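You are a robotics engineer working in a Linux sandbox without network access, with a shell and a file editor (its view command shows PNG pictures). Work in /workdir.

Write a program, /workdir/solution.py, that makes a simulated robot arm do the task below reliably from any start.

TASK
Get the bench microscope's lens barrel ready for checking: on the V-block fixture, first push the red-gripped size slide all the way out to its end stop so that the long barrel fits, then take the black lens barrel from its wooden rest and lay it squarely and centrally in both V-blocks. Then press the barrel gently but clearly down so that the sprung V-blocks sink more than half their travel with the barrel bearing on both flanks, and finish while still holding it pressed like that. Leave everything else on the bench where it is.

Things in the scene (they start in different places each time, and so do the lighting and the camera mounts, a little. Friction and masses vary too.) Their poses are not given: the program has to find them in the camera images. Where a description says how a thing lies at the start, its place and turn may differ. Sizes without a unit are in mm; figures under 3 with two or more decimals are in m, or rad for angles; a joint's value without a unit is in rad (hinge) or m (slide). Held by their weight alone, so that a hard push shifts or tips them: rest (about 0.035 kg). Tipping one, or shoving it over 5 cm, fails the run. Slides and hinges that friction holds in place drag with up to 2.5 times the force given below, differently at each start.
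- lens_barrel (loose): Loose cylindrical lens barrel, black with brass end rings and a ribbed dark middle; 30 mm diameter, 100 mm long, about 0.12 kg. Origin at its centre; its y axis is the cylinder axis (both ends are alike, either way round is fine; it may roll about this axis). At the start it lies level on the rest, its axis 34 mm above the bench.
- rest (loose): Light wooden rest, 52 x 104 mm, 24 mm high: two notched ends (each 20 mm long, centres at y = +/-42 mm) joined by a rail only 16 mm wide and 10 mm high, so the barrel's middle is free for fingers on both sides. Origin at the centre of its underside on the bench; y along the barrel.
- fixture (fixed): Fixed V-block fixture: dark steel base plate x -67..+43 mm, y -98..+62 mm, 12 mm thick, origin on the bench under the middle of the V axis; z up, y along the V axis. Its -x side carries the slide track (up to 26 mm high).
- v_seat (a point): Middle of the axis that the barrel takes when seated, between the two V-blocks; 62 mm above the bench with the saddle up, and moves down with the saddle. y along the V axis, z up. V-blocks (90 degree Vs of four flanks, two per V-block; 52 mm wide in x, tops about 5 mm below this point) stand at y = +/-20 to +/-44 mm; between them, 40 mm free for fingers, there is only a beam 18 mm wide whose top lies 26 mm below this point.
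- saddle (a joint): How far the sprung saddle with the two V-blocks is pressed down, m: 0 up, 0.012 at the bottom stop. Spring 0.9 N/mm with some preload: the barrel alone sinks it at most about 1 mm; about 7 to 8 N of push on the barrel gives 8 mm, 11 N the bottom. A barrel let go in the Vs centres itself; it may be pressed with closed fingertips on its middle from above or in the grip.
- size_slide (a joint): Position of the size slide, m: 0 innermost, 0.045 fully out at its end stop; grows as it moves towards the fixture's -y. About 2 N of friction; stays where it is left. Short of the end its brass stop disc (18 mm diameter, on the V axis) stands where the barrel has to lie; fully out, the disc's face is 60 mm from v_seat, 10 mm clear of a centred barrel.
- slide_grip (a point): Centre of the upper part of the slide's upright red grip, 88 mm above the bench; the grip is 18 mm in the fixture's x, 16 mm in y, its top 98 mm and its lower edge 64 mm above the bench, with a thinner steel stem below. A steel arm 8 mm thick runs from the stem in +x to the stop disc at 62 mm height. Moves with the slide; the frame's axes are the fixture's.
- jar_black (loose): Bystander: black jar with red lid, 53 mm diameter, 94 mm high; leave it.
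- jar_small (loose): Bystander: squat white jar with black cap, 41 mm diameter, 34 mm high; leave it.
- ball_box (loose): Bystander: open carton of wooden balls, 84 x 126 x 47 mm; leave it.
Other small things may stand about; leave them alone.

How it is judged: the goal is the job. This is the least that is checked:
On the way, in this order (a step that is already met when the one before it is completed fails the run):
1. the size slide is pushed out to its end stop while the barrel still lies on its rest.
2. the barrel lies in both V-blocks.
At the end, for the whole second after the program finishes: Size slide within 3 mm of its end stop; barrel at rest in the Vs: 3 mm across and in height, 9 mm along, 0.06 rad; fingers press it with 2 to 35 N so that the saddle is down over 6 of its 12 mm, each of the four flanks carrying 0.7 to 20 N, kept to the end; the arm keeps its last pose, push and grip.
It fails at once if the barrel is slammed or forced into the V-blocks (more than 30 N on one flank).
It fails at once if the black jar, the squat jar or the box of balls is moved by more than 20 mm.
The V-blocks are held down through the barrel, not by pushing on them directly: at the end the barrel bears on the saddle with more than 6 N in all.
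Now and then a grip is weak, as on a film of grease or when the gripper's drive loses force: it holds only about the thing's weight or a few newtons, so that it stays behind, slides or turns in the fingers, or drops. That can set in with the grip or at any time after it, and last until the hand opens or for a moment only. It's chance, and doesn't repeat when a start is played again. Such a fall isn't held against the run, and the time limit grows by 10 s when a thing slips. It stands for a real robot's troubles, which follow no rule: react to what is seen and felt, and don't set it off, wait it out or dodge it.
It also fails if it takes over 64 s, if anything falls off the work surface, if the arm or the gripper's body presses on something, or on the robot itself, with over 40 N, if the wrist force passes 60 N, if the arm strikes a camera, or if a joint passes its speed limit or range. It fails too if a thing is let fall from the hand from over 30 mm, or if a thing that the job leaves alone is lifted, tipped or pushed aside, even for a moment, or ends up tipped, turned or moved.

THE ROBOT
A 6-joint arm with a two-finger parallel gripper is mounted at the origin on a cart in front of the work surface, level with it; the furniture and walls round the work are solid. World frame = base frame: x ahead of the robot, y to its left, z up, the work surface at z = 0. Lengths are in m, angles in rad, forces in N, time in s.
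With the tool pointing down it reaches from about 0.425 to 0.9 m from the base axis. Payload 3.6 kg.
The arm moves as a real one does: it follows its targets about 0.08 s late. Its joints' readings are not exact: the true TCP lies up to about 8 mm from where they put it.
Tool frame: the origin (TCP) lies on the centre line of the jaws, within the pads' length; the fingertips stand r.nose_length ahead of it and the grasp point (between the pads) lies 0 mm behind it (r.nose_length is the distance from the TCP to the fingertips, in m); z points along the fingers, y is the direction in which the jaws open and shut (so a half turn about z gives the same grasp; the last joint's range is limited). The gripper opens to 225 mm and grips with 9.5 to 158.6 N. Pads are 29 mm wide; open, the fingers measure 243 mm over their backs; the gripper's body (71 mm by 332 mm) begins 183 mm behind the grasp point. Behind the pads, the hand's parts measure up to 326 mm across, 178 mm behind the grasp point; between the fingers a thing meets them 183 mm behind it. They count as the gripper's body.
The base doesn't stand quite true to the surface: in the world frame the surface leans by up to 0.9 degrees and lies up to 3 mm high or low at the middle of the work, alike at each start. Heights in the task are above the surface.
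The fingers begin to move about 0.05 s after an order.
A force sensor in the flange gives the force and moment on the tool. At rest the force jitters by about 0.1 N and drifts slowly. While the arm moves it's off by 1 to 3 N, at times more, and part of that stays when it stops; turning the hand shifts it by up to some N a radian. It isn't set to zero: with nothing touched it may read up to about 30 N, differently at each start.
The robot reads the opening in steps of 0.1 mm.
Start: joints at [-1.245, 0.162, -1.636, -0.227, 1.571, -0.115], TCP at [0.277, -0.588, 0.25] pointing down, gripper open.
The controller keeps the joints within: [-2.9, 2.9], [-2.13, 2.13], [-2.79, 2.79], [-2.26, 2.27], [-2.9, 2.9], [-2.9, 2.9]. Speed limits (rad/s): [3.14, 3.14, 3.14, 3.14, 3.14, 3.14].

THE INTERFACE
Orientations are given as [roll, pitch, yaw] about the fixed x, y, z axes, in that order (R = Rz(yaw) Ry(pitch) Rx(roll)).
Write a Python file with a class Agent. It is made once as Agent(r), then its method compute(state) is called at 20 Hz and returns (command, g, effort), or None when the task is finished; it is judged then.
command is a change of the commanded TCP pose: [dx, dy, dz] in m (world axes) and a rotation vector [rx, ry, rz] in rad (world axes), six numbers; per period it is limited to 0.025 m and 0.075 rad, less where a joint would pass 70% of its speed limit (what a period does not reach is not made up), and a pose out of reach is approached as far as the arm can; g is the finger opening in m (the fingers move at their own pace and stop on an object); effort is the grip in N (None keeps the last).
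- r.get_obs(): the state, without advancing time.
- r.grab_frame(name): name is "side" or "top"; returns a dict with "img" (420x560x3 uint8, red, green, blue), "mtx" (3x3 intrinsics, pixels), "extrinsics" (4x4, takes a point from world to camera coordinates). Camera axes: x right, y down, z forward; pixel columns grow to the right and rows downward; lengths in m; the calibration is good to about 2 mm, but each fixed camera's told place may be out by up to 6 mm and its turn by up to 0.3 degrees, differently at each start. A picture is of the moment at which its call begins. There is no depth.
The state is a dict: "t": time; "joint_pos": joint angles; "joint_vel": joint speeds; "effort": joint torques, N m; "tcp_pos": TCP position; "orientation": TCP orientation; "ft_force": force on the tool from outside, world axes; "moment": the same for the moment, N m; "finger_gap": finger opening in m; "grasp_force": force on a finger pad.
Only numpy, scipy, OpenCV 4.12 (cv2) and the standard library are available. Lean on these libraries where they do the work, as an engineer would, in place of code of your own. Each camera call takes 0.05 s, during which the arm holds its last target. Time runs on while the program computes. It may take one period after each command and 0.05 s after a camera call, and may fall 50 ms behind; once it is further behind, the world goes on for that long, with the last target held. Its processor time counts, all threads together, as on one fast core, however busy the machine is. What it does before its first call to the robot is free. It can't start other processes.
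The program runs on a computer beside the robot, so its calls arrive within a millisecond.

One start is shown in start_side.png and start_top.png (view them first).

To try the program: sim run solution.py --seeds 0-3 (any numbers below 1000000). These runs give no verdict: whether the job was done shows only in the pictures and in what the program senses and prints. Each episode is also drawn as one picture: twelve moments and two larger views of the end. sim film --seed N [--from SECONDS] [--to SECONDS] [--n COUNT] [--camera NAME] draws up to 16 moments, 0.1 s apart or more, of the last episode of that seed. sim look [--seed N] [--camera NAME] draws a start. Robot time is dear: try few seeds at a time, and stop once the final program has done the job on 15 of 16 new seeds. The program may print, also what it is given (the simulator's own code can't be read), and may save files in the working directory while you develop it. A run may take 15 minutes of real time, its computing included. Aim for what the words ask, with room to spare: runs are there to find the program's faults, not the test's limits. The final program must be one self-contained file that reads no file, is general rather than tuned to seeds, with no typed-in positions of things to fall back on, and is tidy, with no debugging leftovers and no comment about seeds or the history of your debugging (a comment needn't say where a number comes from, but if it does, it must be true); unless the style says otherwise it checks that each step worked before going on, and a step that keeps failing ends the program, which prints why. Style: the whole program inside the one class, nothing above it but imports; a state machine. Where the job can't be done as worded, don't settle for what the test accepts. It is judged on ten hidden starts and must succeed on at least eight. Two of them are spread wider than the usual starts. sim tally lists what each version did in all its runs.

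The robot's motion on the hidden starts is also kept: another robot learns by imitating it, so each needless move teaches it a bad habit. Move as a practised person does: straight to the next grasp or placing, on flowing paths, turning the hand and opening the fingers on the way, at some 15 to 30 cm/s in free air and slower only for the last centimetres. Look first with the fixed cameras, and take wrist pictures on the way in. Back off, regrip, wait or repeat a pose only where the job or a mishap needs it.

View /workdir/start_side.png

View /workdir/start_top.png

```bash
cd /workdir; ls -la; sim --help; which sim python python3; python3 -c "import numpy, scipy, cv2; print(numpy.__version__, scipy.__version__, cv2.__version__)"; nproc
```

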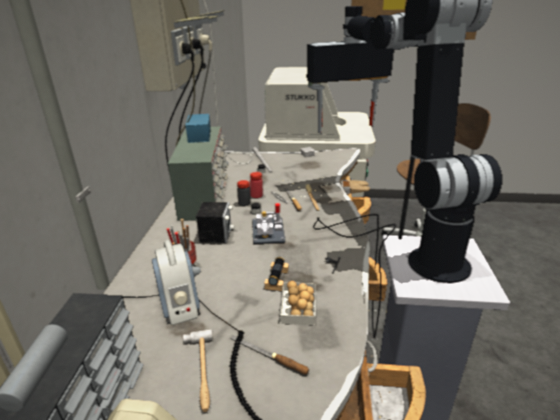

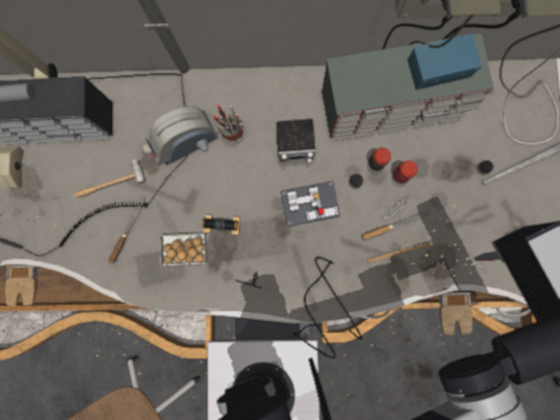

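```text
total 616
drwxr-xr-x  3 agent agent   4096 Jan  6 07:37 .
drwxr-xr-x 23 root  root    4096 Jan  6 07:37 ..
drwxr-xr-x  2 agent agent   4096 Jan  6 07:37 pics
-rw-r--r--  1 agent agent 287973 Jan  1  1970 start_side.png
-rw-r--r--  1 agent agent 326842 Jan  1  1970 start_top.png
usage: sim [-h] {run,look,film,tally} ...

positional arguments:
  {run,look,film,tally}

options:
  -h, --help            show this help message and exit
/bin/sim
/bin/python
/bin/python3
2.3.5 1.16.1 4.12.0
4
```

```bash
cd /workdir; for c in run look film tally; do sim $c --help; done; ls pics; python3 -c "import matplotlib" ; pip list 2>/dev/null
```

```bash
cd /workdir; python3 -c "
import cv2
a=cv2.imread('start_top.png');b=cv2.imread('start_side.png')
print(a.shape)
cv2.imwrite('z1.png',cv2.resize(a[150:290,150:370],None,fx=6,fy=6,interpolation=cv2.INTER_CUBIC))
cv2.imwrite('z2.png',cv2.resize(b[170:330,200:350],None,fx=6,fy=6,interpolation=cv2.INTER_CUBIC))
"
```

```text
usage: sim run [-h] [--seeds SEEDS] [--film] program

positional arguments:
  program

options:
  -h, --help     show this help message and exit
  --seeds SEEDS
  --film
usage: sim look [-h] [--seed SEED] [--camera CAMERA]

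options:
  -h, --help       show this help message and exit
  --seed SEED
  --camera CAMERA
usage: sim film [-h] [--seed SEED] [--from START] [--to STOP] [--n N]
                [--camera CAMERA]

options:
  -h, --help       show this help message and exit
  --seed SEED
  --from START
  --to STOP
  --n N
  --camera CAMERA
usage: sim tally [-h] [program]

positional arguments:
  program

options:
  -h, --help  show this help message and exit
Traceback (most recent call last):
  File "<string>", line 1, in <module>
    import matplotlib
ModuleNotFoundError: No module named 'matplotlib'
```

```text
(420, 560, 3)
```

View /workdir/z1.png

View /workdir/z2.png

```bash
cd /workdir; time sim look --seed 1; sim look --seed 2 --camera top; ls -la . pics
```

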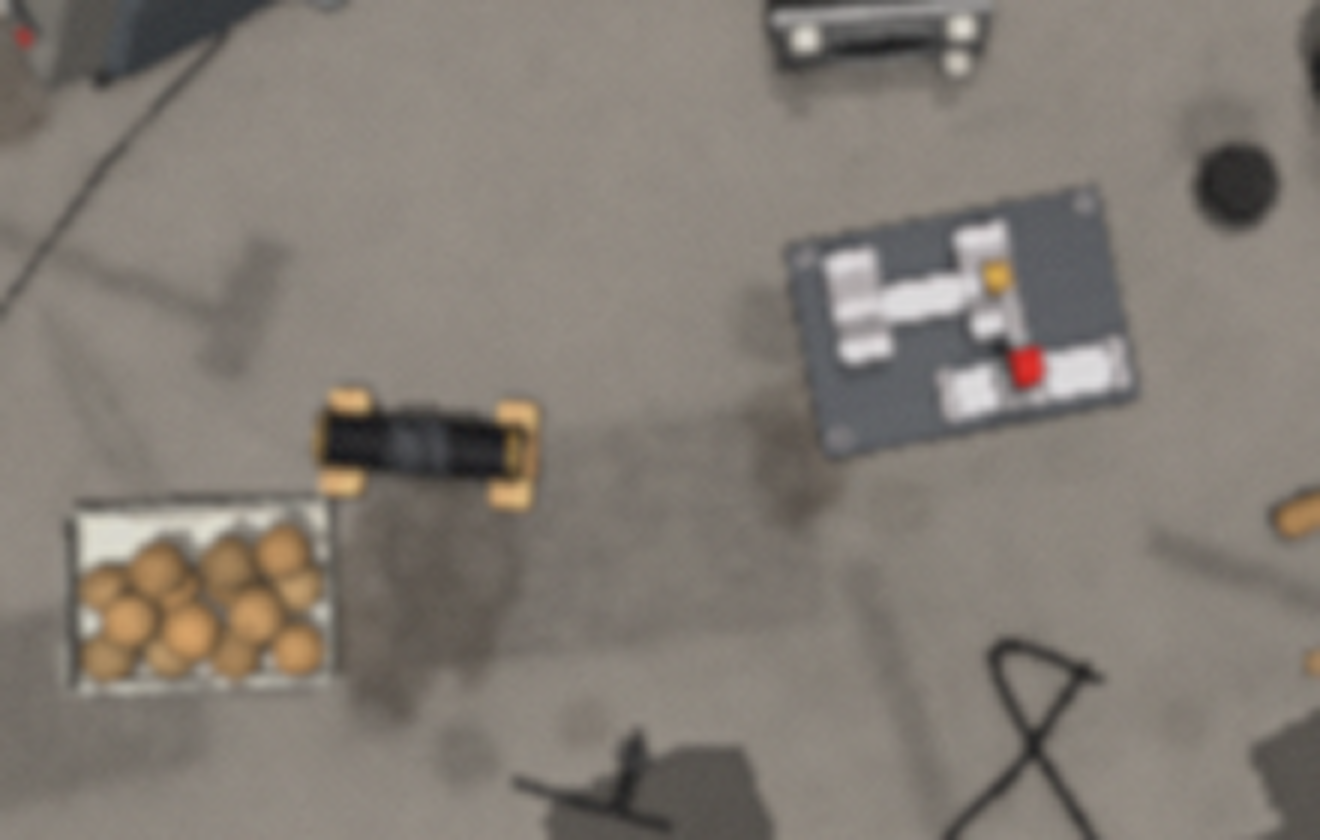

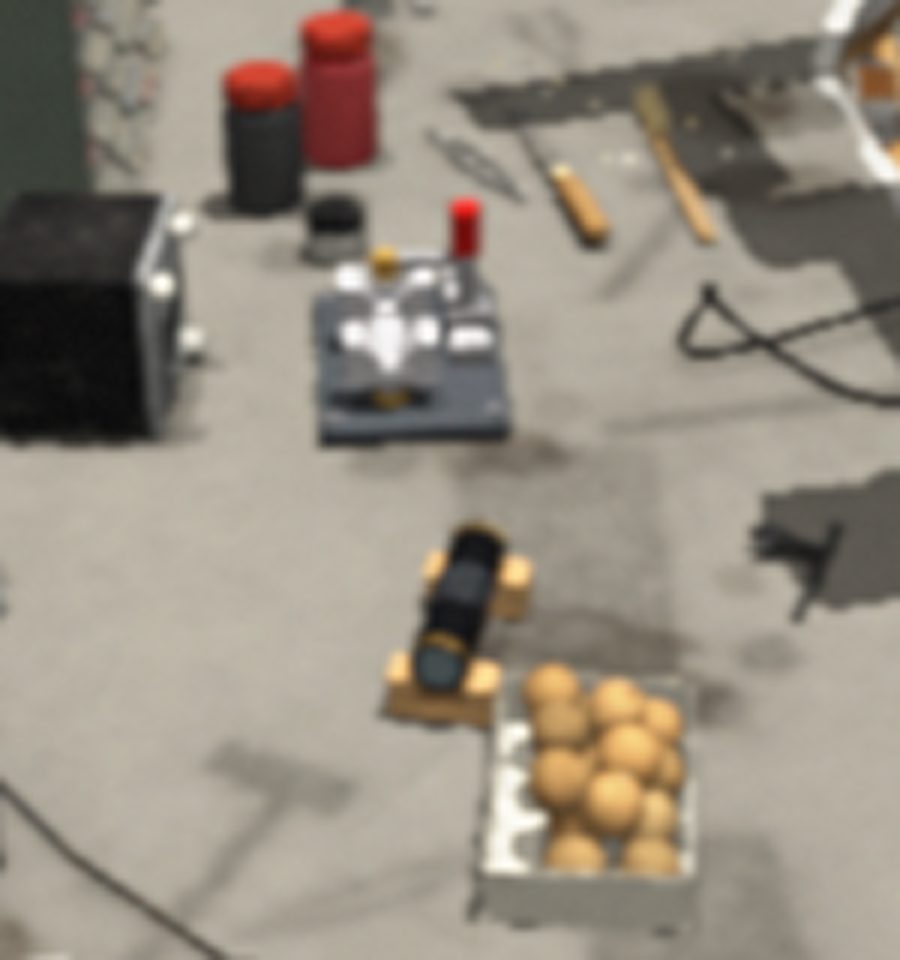

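```text
picture: /workdir/pics/look_1.png
picture: /workdir/pics/look_2.png
.:
total 2032
drwxr-xr-x  3 agent agent   4096 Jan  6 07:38 .
drwxr-xr-x 23 root  root    4096 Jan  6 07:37 ..
drwxr-xr-x  2 agent agent   4096 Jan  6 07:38 pics
-rw-r--r--  1 agent agent 287973 Jan  1  1970 start_side.png
-rw-r--r--  1 agent agent 326842 Jan  1  1970 start_top.png
-rw-r--r--  1 agent agent 766477 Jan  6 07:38 z1.png
-rw-r--r--  1 agent agent 678333 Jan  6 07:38 z2.png

pics:
total 616
drwxr-xr-x 2 agent agent   4096 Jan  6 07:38 .
drwxr-xr-x 3 agent agent   4096 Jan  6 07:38 ..
-rw-r--r-- 1 agent agent 287438 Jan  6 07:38 look_1.png
-rw-r--r-- 1 agent agent 329641 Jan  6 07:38 look_2.png

real	0m4.352s
user	0m0.024s
sys	0m0.008s
```

```bash
cd /workdir; mkdir -p data; cat > probe.py <<'E'
import numpy as np, pickle, time, glob
class Agent:
    def __init__(s,r):
        s.r=r
    def compute(s,st):
        r=s.r
        d={n:[r.grab_frame(n) for _ in range(2)] for n in ('top','side')}
        d['st']=st
        k=len(glob.glob('data/cap*.pkl'))
        pickle.dump(d,open('data/cap%d.pkl'%time.time_ns(),'wb'))
        print([a for a in dir(r) if not a.startswith('_')], r.nose_length)
        print(st)
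        for n in ('top','side'):
            E=d[n][0]['extrinsics'];print(n,d[n][0]['mtx'],np.linalg.inv(E).round(4))
        return None
E
time sim run probe.py --seeds 0-1; ls data pics
```

```text
seed 0: ran (1.5 s)
  peaks (forces smoothed over 0.04 s; joint_speed as a share of its limit): {'wrist_N': 0.29, 'joint_speed': 0.0}
  printed:
    ['PlanningError', 'get_obs', 'grab_frame', 'nose_length'] 0.011
    {'t': 0.0, 'joint_pos': array([-1.24533547,  0.16182502, -1.63623399, -0.22641296,  1.57079859,
           -0.11537983]), 'joint_vel': array([ 0.0007269 , -0.00043007, -0.00112933,  0.00027491, -0.00093724,
            0.00013549]), 'effort': array([ 4.39395402e-01, -5.08280190e+01,  4.59628368e+01, -1.11385076e+01,
            1.95405771e-03,  1.39314519e-02]), 'tcp_pos': array([ 0.27724282, -0.58764763,  0.24907647]), 'orientation': array([-3.14149258e+00,  8.43811773e-04, -1.12995559e+00]), 'ft_force': array([ 3.05906639,  5.33912725, -8.90856542]), 'moment': array([ 0.17332071, -0.0210982 ,  0.04766129]), 'grasp_force': 0.0, 'finger_gap': 0.22487}
    top [[465.40279553   0.         277.74112956]
     [  0.         465.40279553 206.66644582]
     [  0.           0.           1.        ]] [[ 0.0027 -0.9942  0.1077  0.382 ]
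     [-1.     -0.0031 -0.0038 -0.0536]
     [ 0.0041 -0.1077 -0.9942  1.3878]
     [ 0.      0.      0.      1.    ]]
    side [[405.21465213   0.         272.17603784]
     [  0.         405.21465213 215.512355  ]
     [  0.           0.           1.        ]] [[-0.9931 -0.0552  0.1034  0.3668]
     [-0.1171  0.4974 -0.8596  1.0572]
     [-0.0039 -0.8657 -0.5005  0.7467]
     [ 0.      0.      0.      1.    ]]
seed 1: ran (1.5 s)
  peaks (forces smoothed over 0.04 s; joint_speed as a share of its limit): {'wrist_N': 0.29, 'joint_speed': 0.0}
  printed:
    ['PlanningError', 'get_obs', 'grab_frame', 'nose_length'] 0.011
    {'t': 0.0, 'joint_pos': array([-1.24529832,  0.16185906, -1.63628579, -0.22644993,  1.57080909,
           -0.11528158]), 'joint_vel': array([-0.00035239,  0.00033075, -0.00089913,  0.00085952,  0.00206608,
            0.0014973 ]), 'effort': array([ 4.46963046e-01, -5.08737805e+01,  4.59801088e+01, -1.11333251e+01,
            4.05170853e-02,  3.24701090e-02]), 'tcp_pos': array([ 0.27726498, -0.58762596,  0.24903354]), 'orientation': array([-3.14147662e+00,  8.91162323e-04, -1.13001670e+00]), 'ft_force': array([ 0.64578592, -5.47524244, -2.30758976]), 'moment': array([0.01872958, 0.0070134 , 0.00111544]), 'grasp_force': 0.0, 'finger_gap': 0.22487}
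    top [[465.40279553   0.         277.74112956]
     [  0.         465.40279553 206.66644582]
     [  0.           0.           1.        ]] [[-0.0192 -0.9964  0.0832  0.3818]
     [-0.9998  0.0185 -0.0088 -0.0643]
     [ 0.0072 -0.0833 -0.9965  1.3834]
     [ 0.      0.      0.      1.    ]]
    side [[405.21465213   0.         272.17603784]
     [  0.         405.21465213 215.512355  ]
     [  0.           0.           1.        ]] [[-9.9490e-01 -5.2700e-02  8.5800e-02  3.8450e-01]
     [-1.0070e-01  5.1250e-01 -8.5270e-01  1.0622e+00]
     [ 1.0000e-03 -8.5700e-01 -5.1520e-01  7.6970e-01]
     [ 0.0000e+00  0.0000e+00  0.0000e+00  1.0000e+00]]
2 run
data:
cap1799221117583063438.pkl
cap1799221118314420221.pkl

pics:
look_1.png
look_2.png

real	0m4.305s
user	0m0.025s
sys	0m0.007s
```

```bash
cd /workdir; rm data/*; sed -i '/print/d;/for n in (.top.,.side.):/d' probe.py; sed -i '/E=d/d' probe.py; cat probe.py; sim run probe.py --seeds 0-23 | grep -c ran; i=0; for f in $(ls data/cap*); do mv $f data/s$i.pkl; i=$((i+1)); done; ls data
cat > mont.py <<'E'
import pickle,cv2,numpy as np
for cam,(y0,y1,x0,x1) in (('top',(100,320,120,440)),('side',(130,350,140,400))):
  for h in range(2):
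    T=[]
    for i in range(12*h,12*h+12):
        d=pickle.load(open(f'data/s{i}.pkl','rb'))
        a=d[cam][0]['img'][y0:y1,x0:x1,::-1]
        a=cv2.resize(a,None,fx=1.7,fy=1.7,interpolation=cv2.INTER_CUBIC)
        cv2.putText(a,str(i),(5,20),0,.7,(0,255,0),2);T.append(a)
    cv2.imwrite(f'm_{cam}{h}.png',np.vstack([np.hstack(T[j*3:j*3+3]) for j in range(4)]))
E
python3 mont.py
```

```text
import numpy as np, pickle, time, glob
class Agent:
    def __init__(s,r):
        s.r=r
    def compute(s,st):
        r=s.r
        d={n:[r.grab_frame(n) for _ in range(2)] for n in ('top','side')}
        d['st']=st
        k=len(glob.glob('data/cap*.pkl'))
        pickle.dump(d,open('data/cap%d.pkl'%time.time_ns(),'wb'))
        return None
24
s0.pkl
s1.pkl
s10.pkl
s11.pkl
s12.pkl
s13.pkl
s14.pkl
s15.pkl
s16.pkl
s17.pkl
s18.pkl
s19.pkl
s2.pkl
s20.pkl
s21.pkl
s22.pkl
s23.pkl
s3.pkl
s4.pkl
s5.pkl
s6.pkl
s7.pkl
s8.pkl
s9.pkl
```

View /workdir/m_top0.png

View /workdir/m_top1.png

View /workdir/m_side0.png

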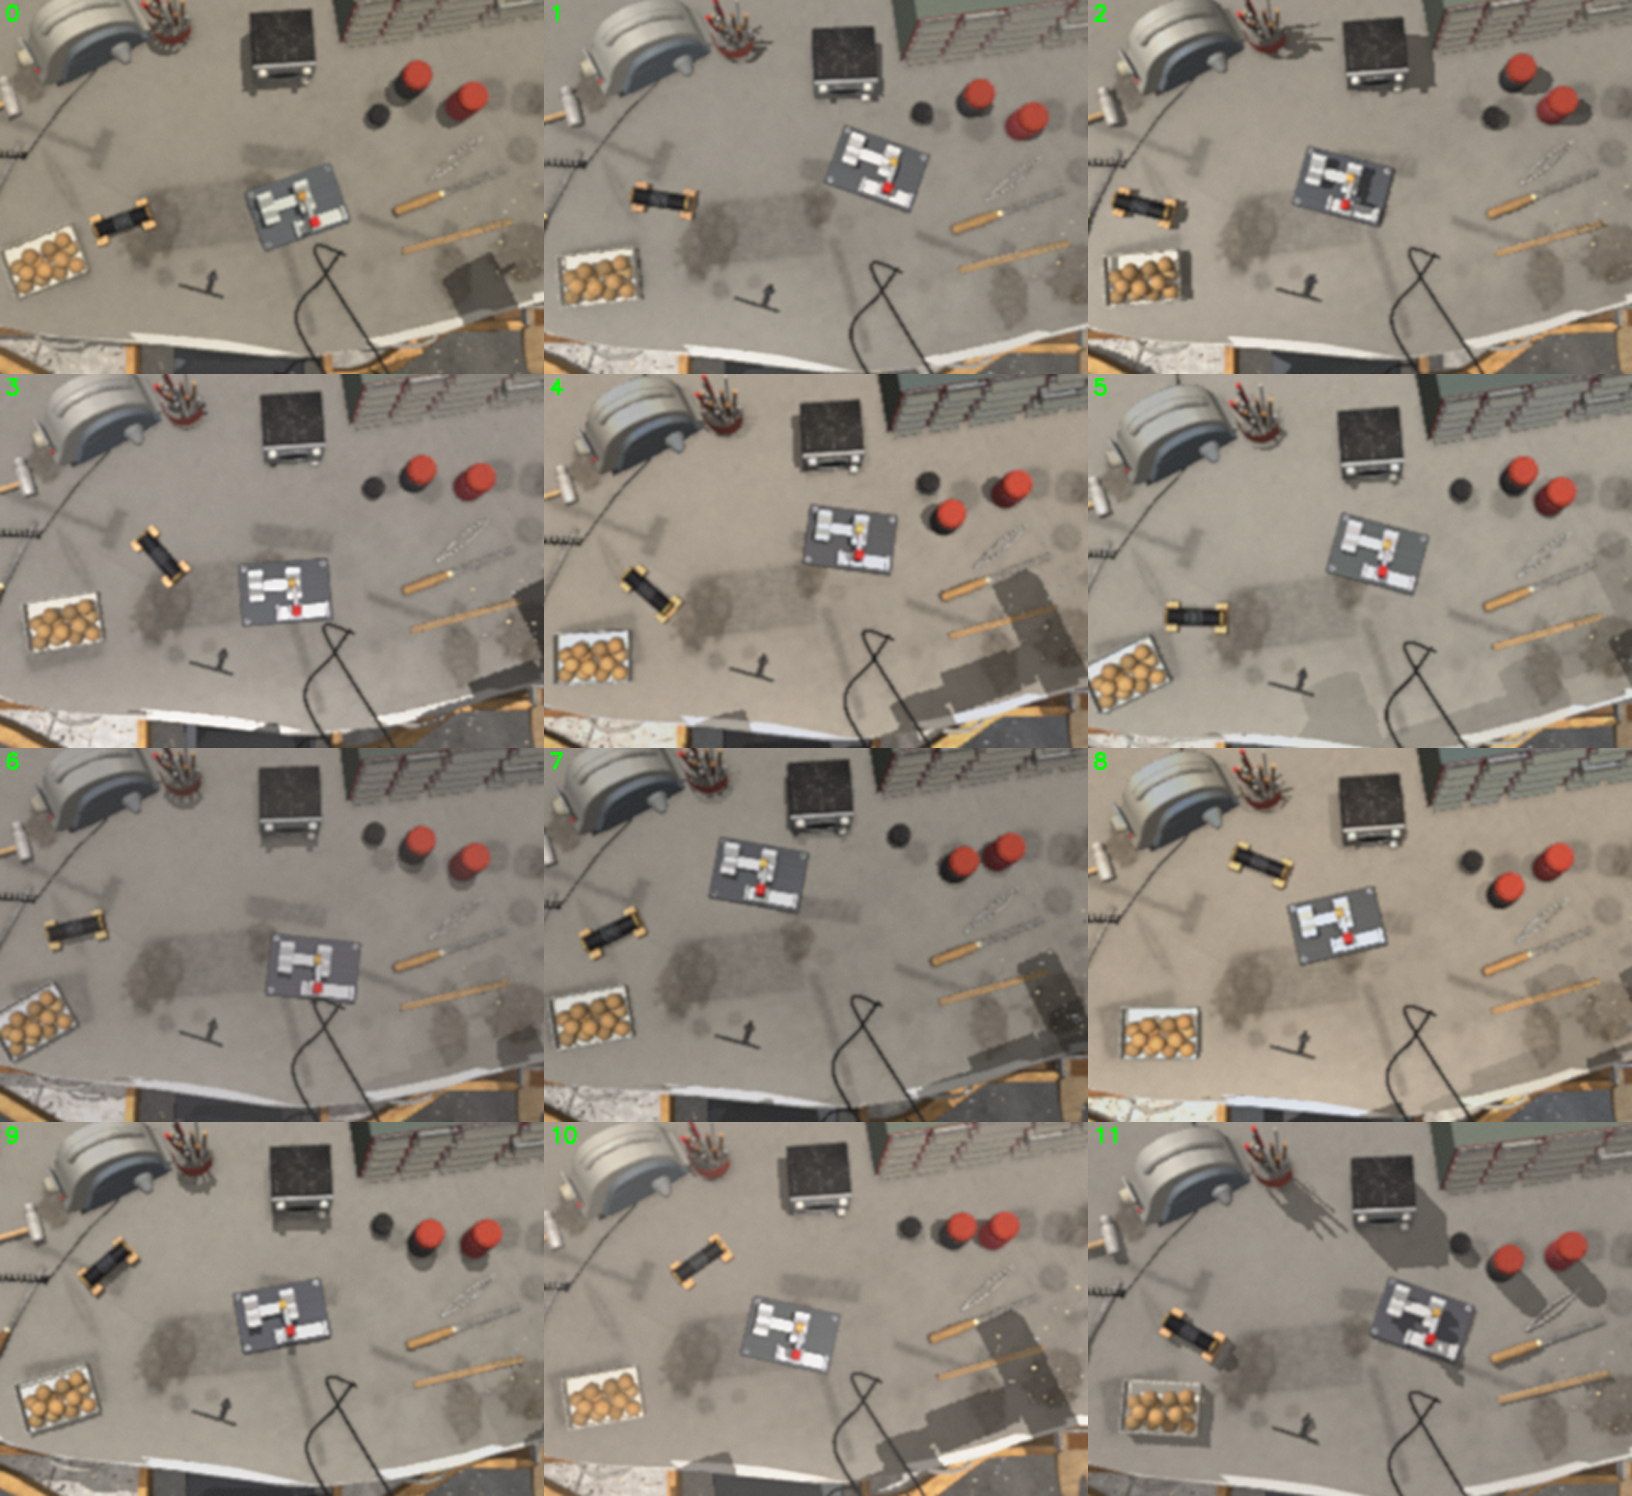

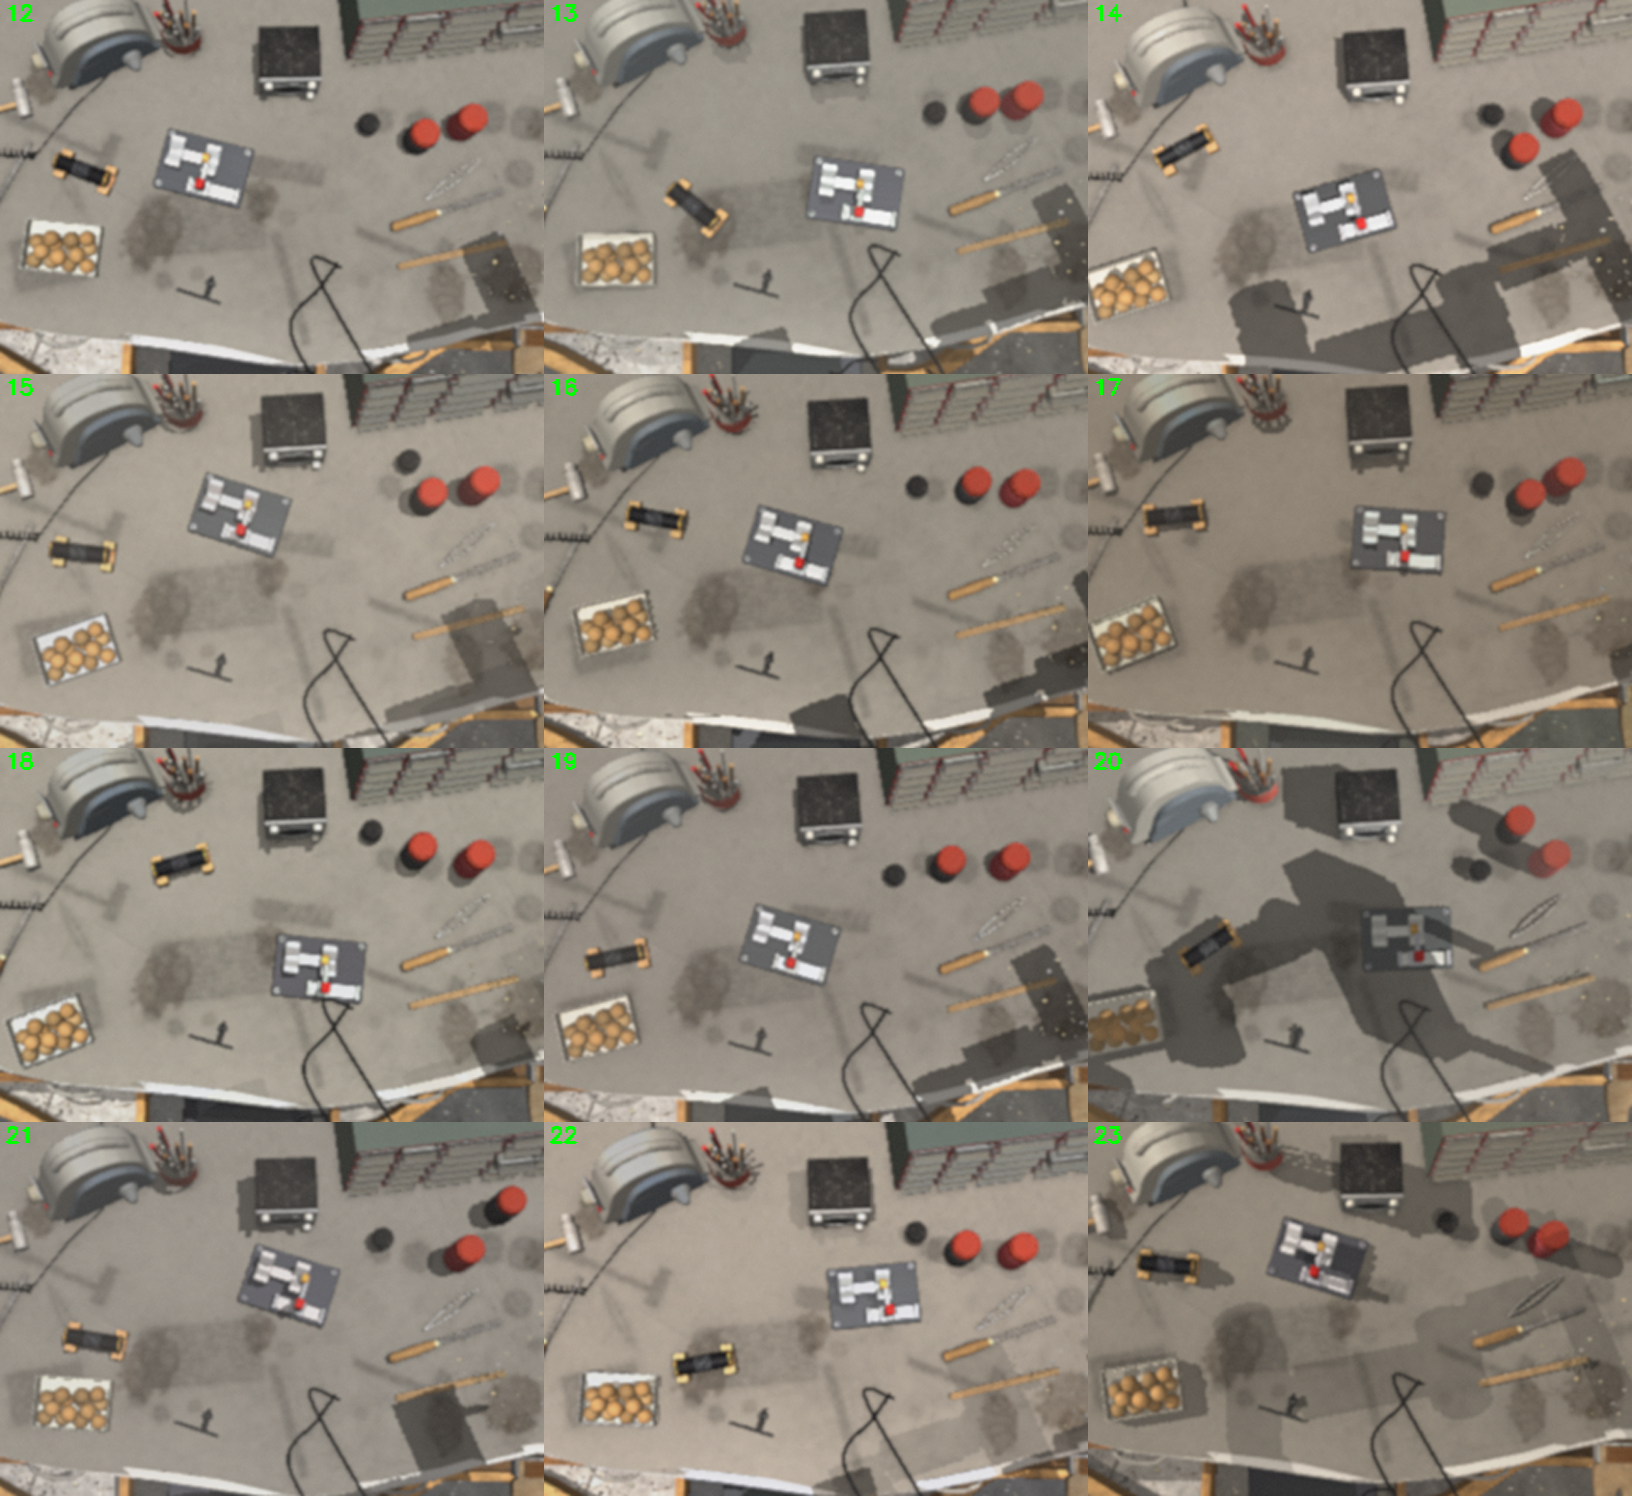

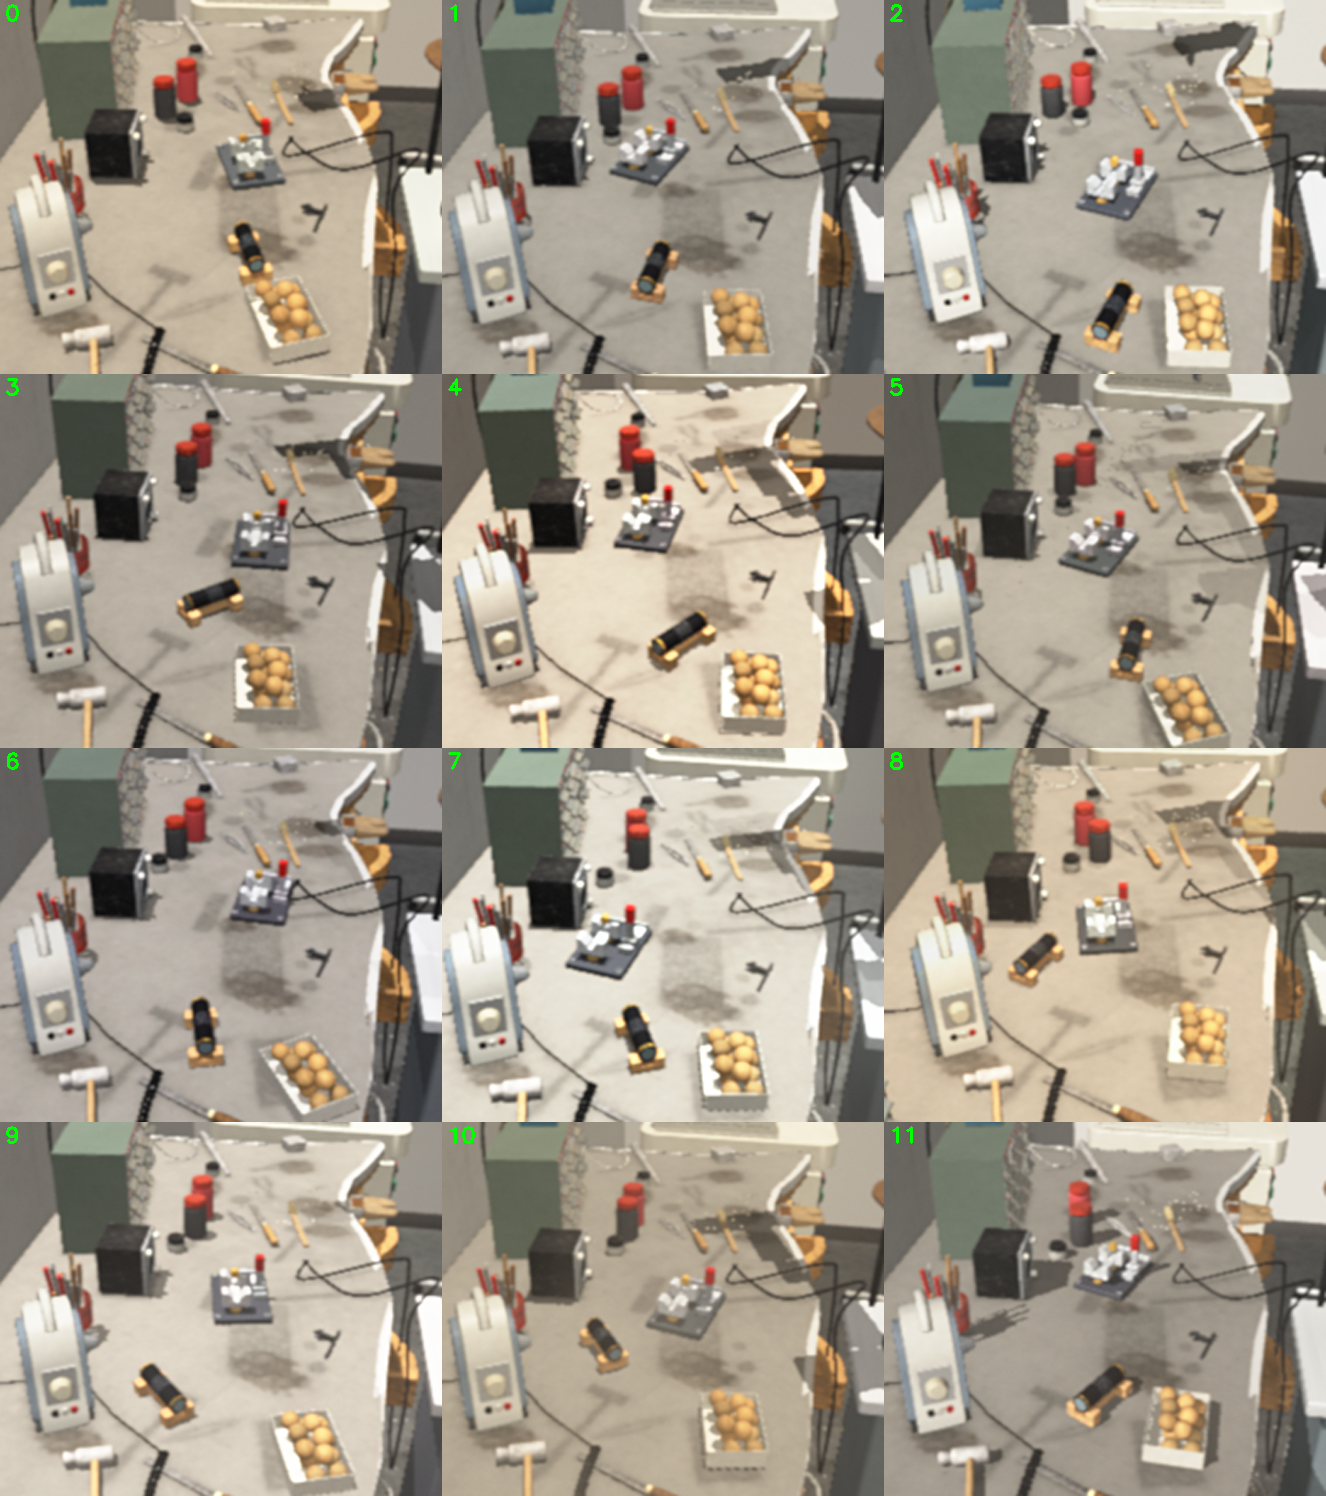

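```bash
cd /workdir; cat > util.py <<'E'
import pickle,cv2,numpy as np
def load(i): return pickle.load(open(f'data/s{i}.pkl','rb'))
def proj(f,P):
    P=np.asarray(P,float);E=f['extrinsics'];c=P@E[:3,:3].T+E[:3,3];u=c@f['mtx'].T;return u[...,:2]/u[...,2:]
def back(f,uv,z):
    T=np.linalg.inv(f['extrinsics']);d=T[:3,:3]@np.linalg.inv(f['mtx'])@[uv[0],uv[1],1];return T[:3,3]+d*(z-T[2,3])/d[2]
def rect(f,x,y,yaw,z,hx=.1,hy=.13,res=.00025,img=None):
    a,b=np.meshgrid(np.arange(hx,-hx,-res),np.arange(hy,-hy,-res),indexing='ij')
    c,s=np.cos(yaw),np.sin(yaw)
    uv=proj(f,np.stack([x+c*a-s*b,y+s*a+c*b,a*0+z],-1)).astype('f4')
    return cv2.remap(f['img'] if img is None else img,uv[...,0],uv[...,1],cv2.INTER_CUBIC)
E
python3 -c "
from util import *
d=load(3);f=d['top'][0]
print(np.std(f['img'].astype(float)-d['top'][1]['img'])/1.414)
p=back(f,(120+272/1.7,100+(585-374)/1.7),.04);print(p)
a=rect(f,p[0],p[1],0.04,.012)
cv2.imwrite('z1.png',a[...,::-1])
a=d['side'][0]['img'][10:150,290:410];b=f['img'][200:340,440:560]
cv2.imwrite('z2.png',cv2.resize(np.hstack([a,b])[...,::-1],None,fx=6,fy=6,interpolation=cv2.INTER_CUBIC))
for n in ('top','side'):
  C=np.array([np.linalg.inv(load(i)[n][0]['extrinsics'])[:3,3] for i in range(24)]);print(C.min(0),C.max(0))
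"
```

View /workdir/z1.png

View /workdir/z2.png

```text
1.0409729587662313
[ 0.45641061 -0.07767202  0.04      ]
[ 0.35307226 -0.08459877  1.3788784 ] [ 0.38859784 -0.05362693  1.41761163]
[0.36649692 1.03735728 0.73731455] [0.40056821 1.07742772 0.78048504]
```

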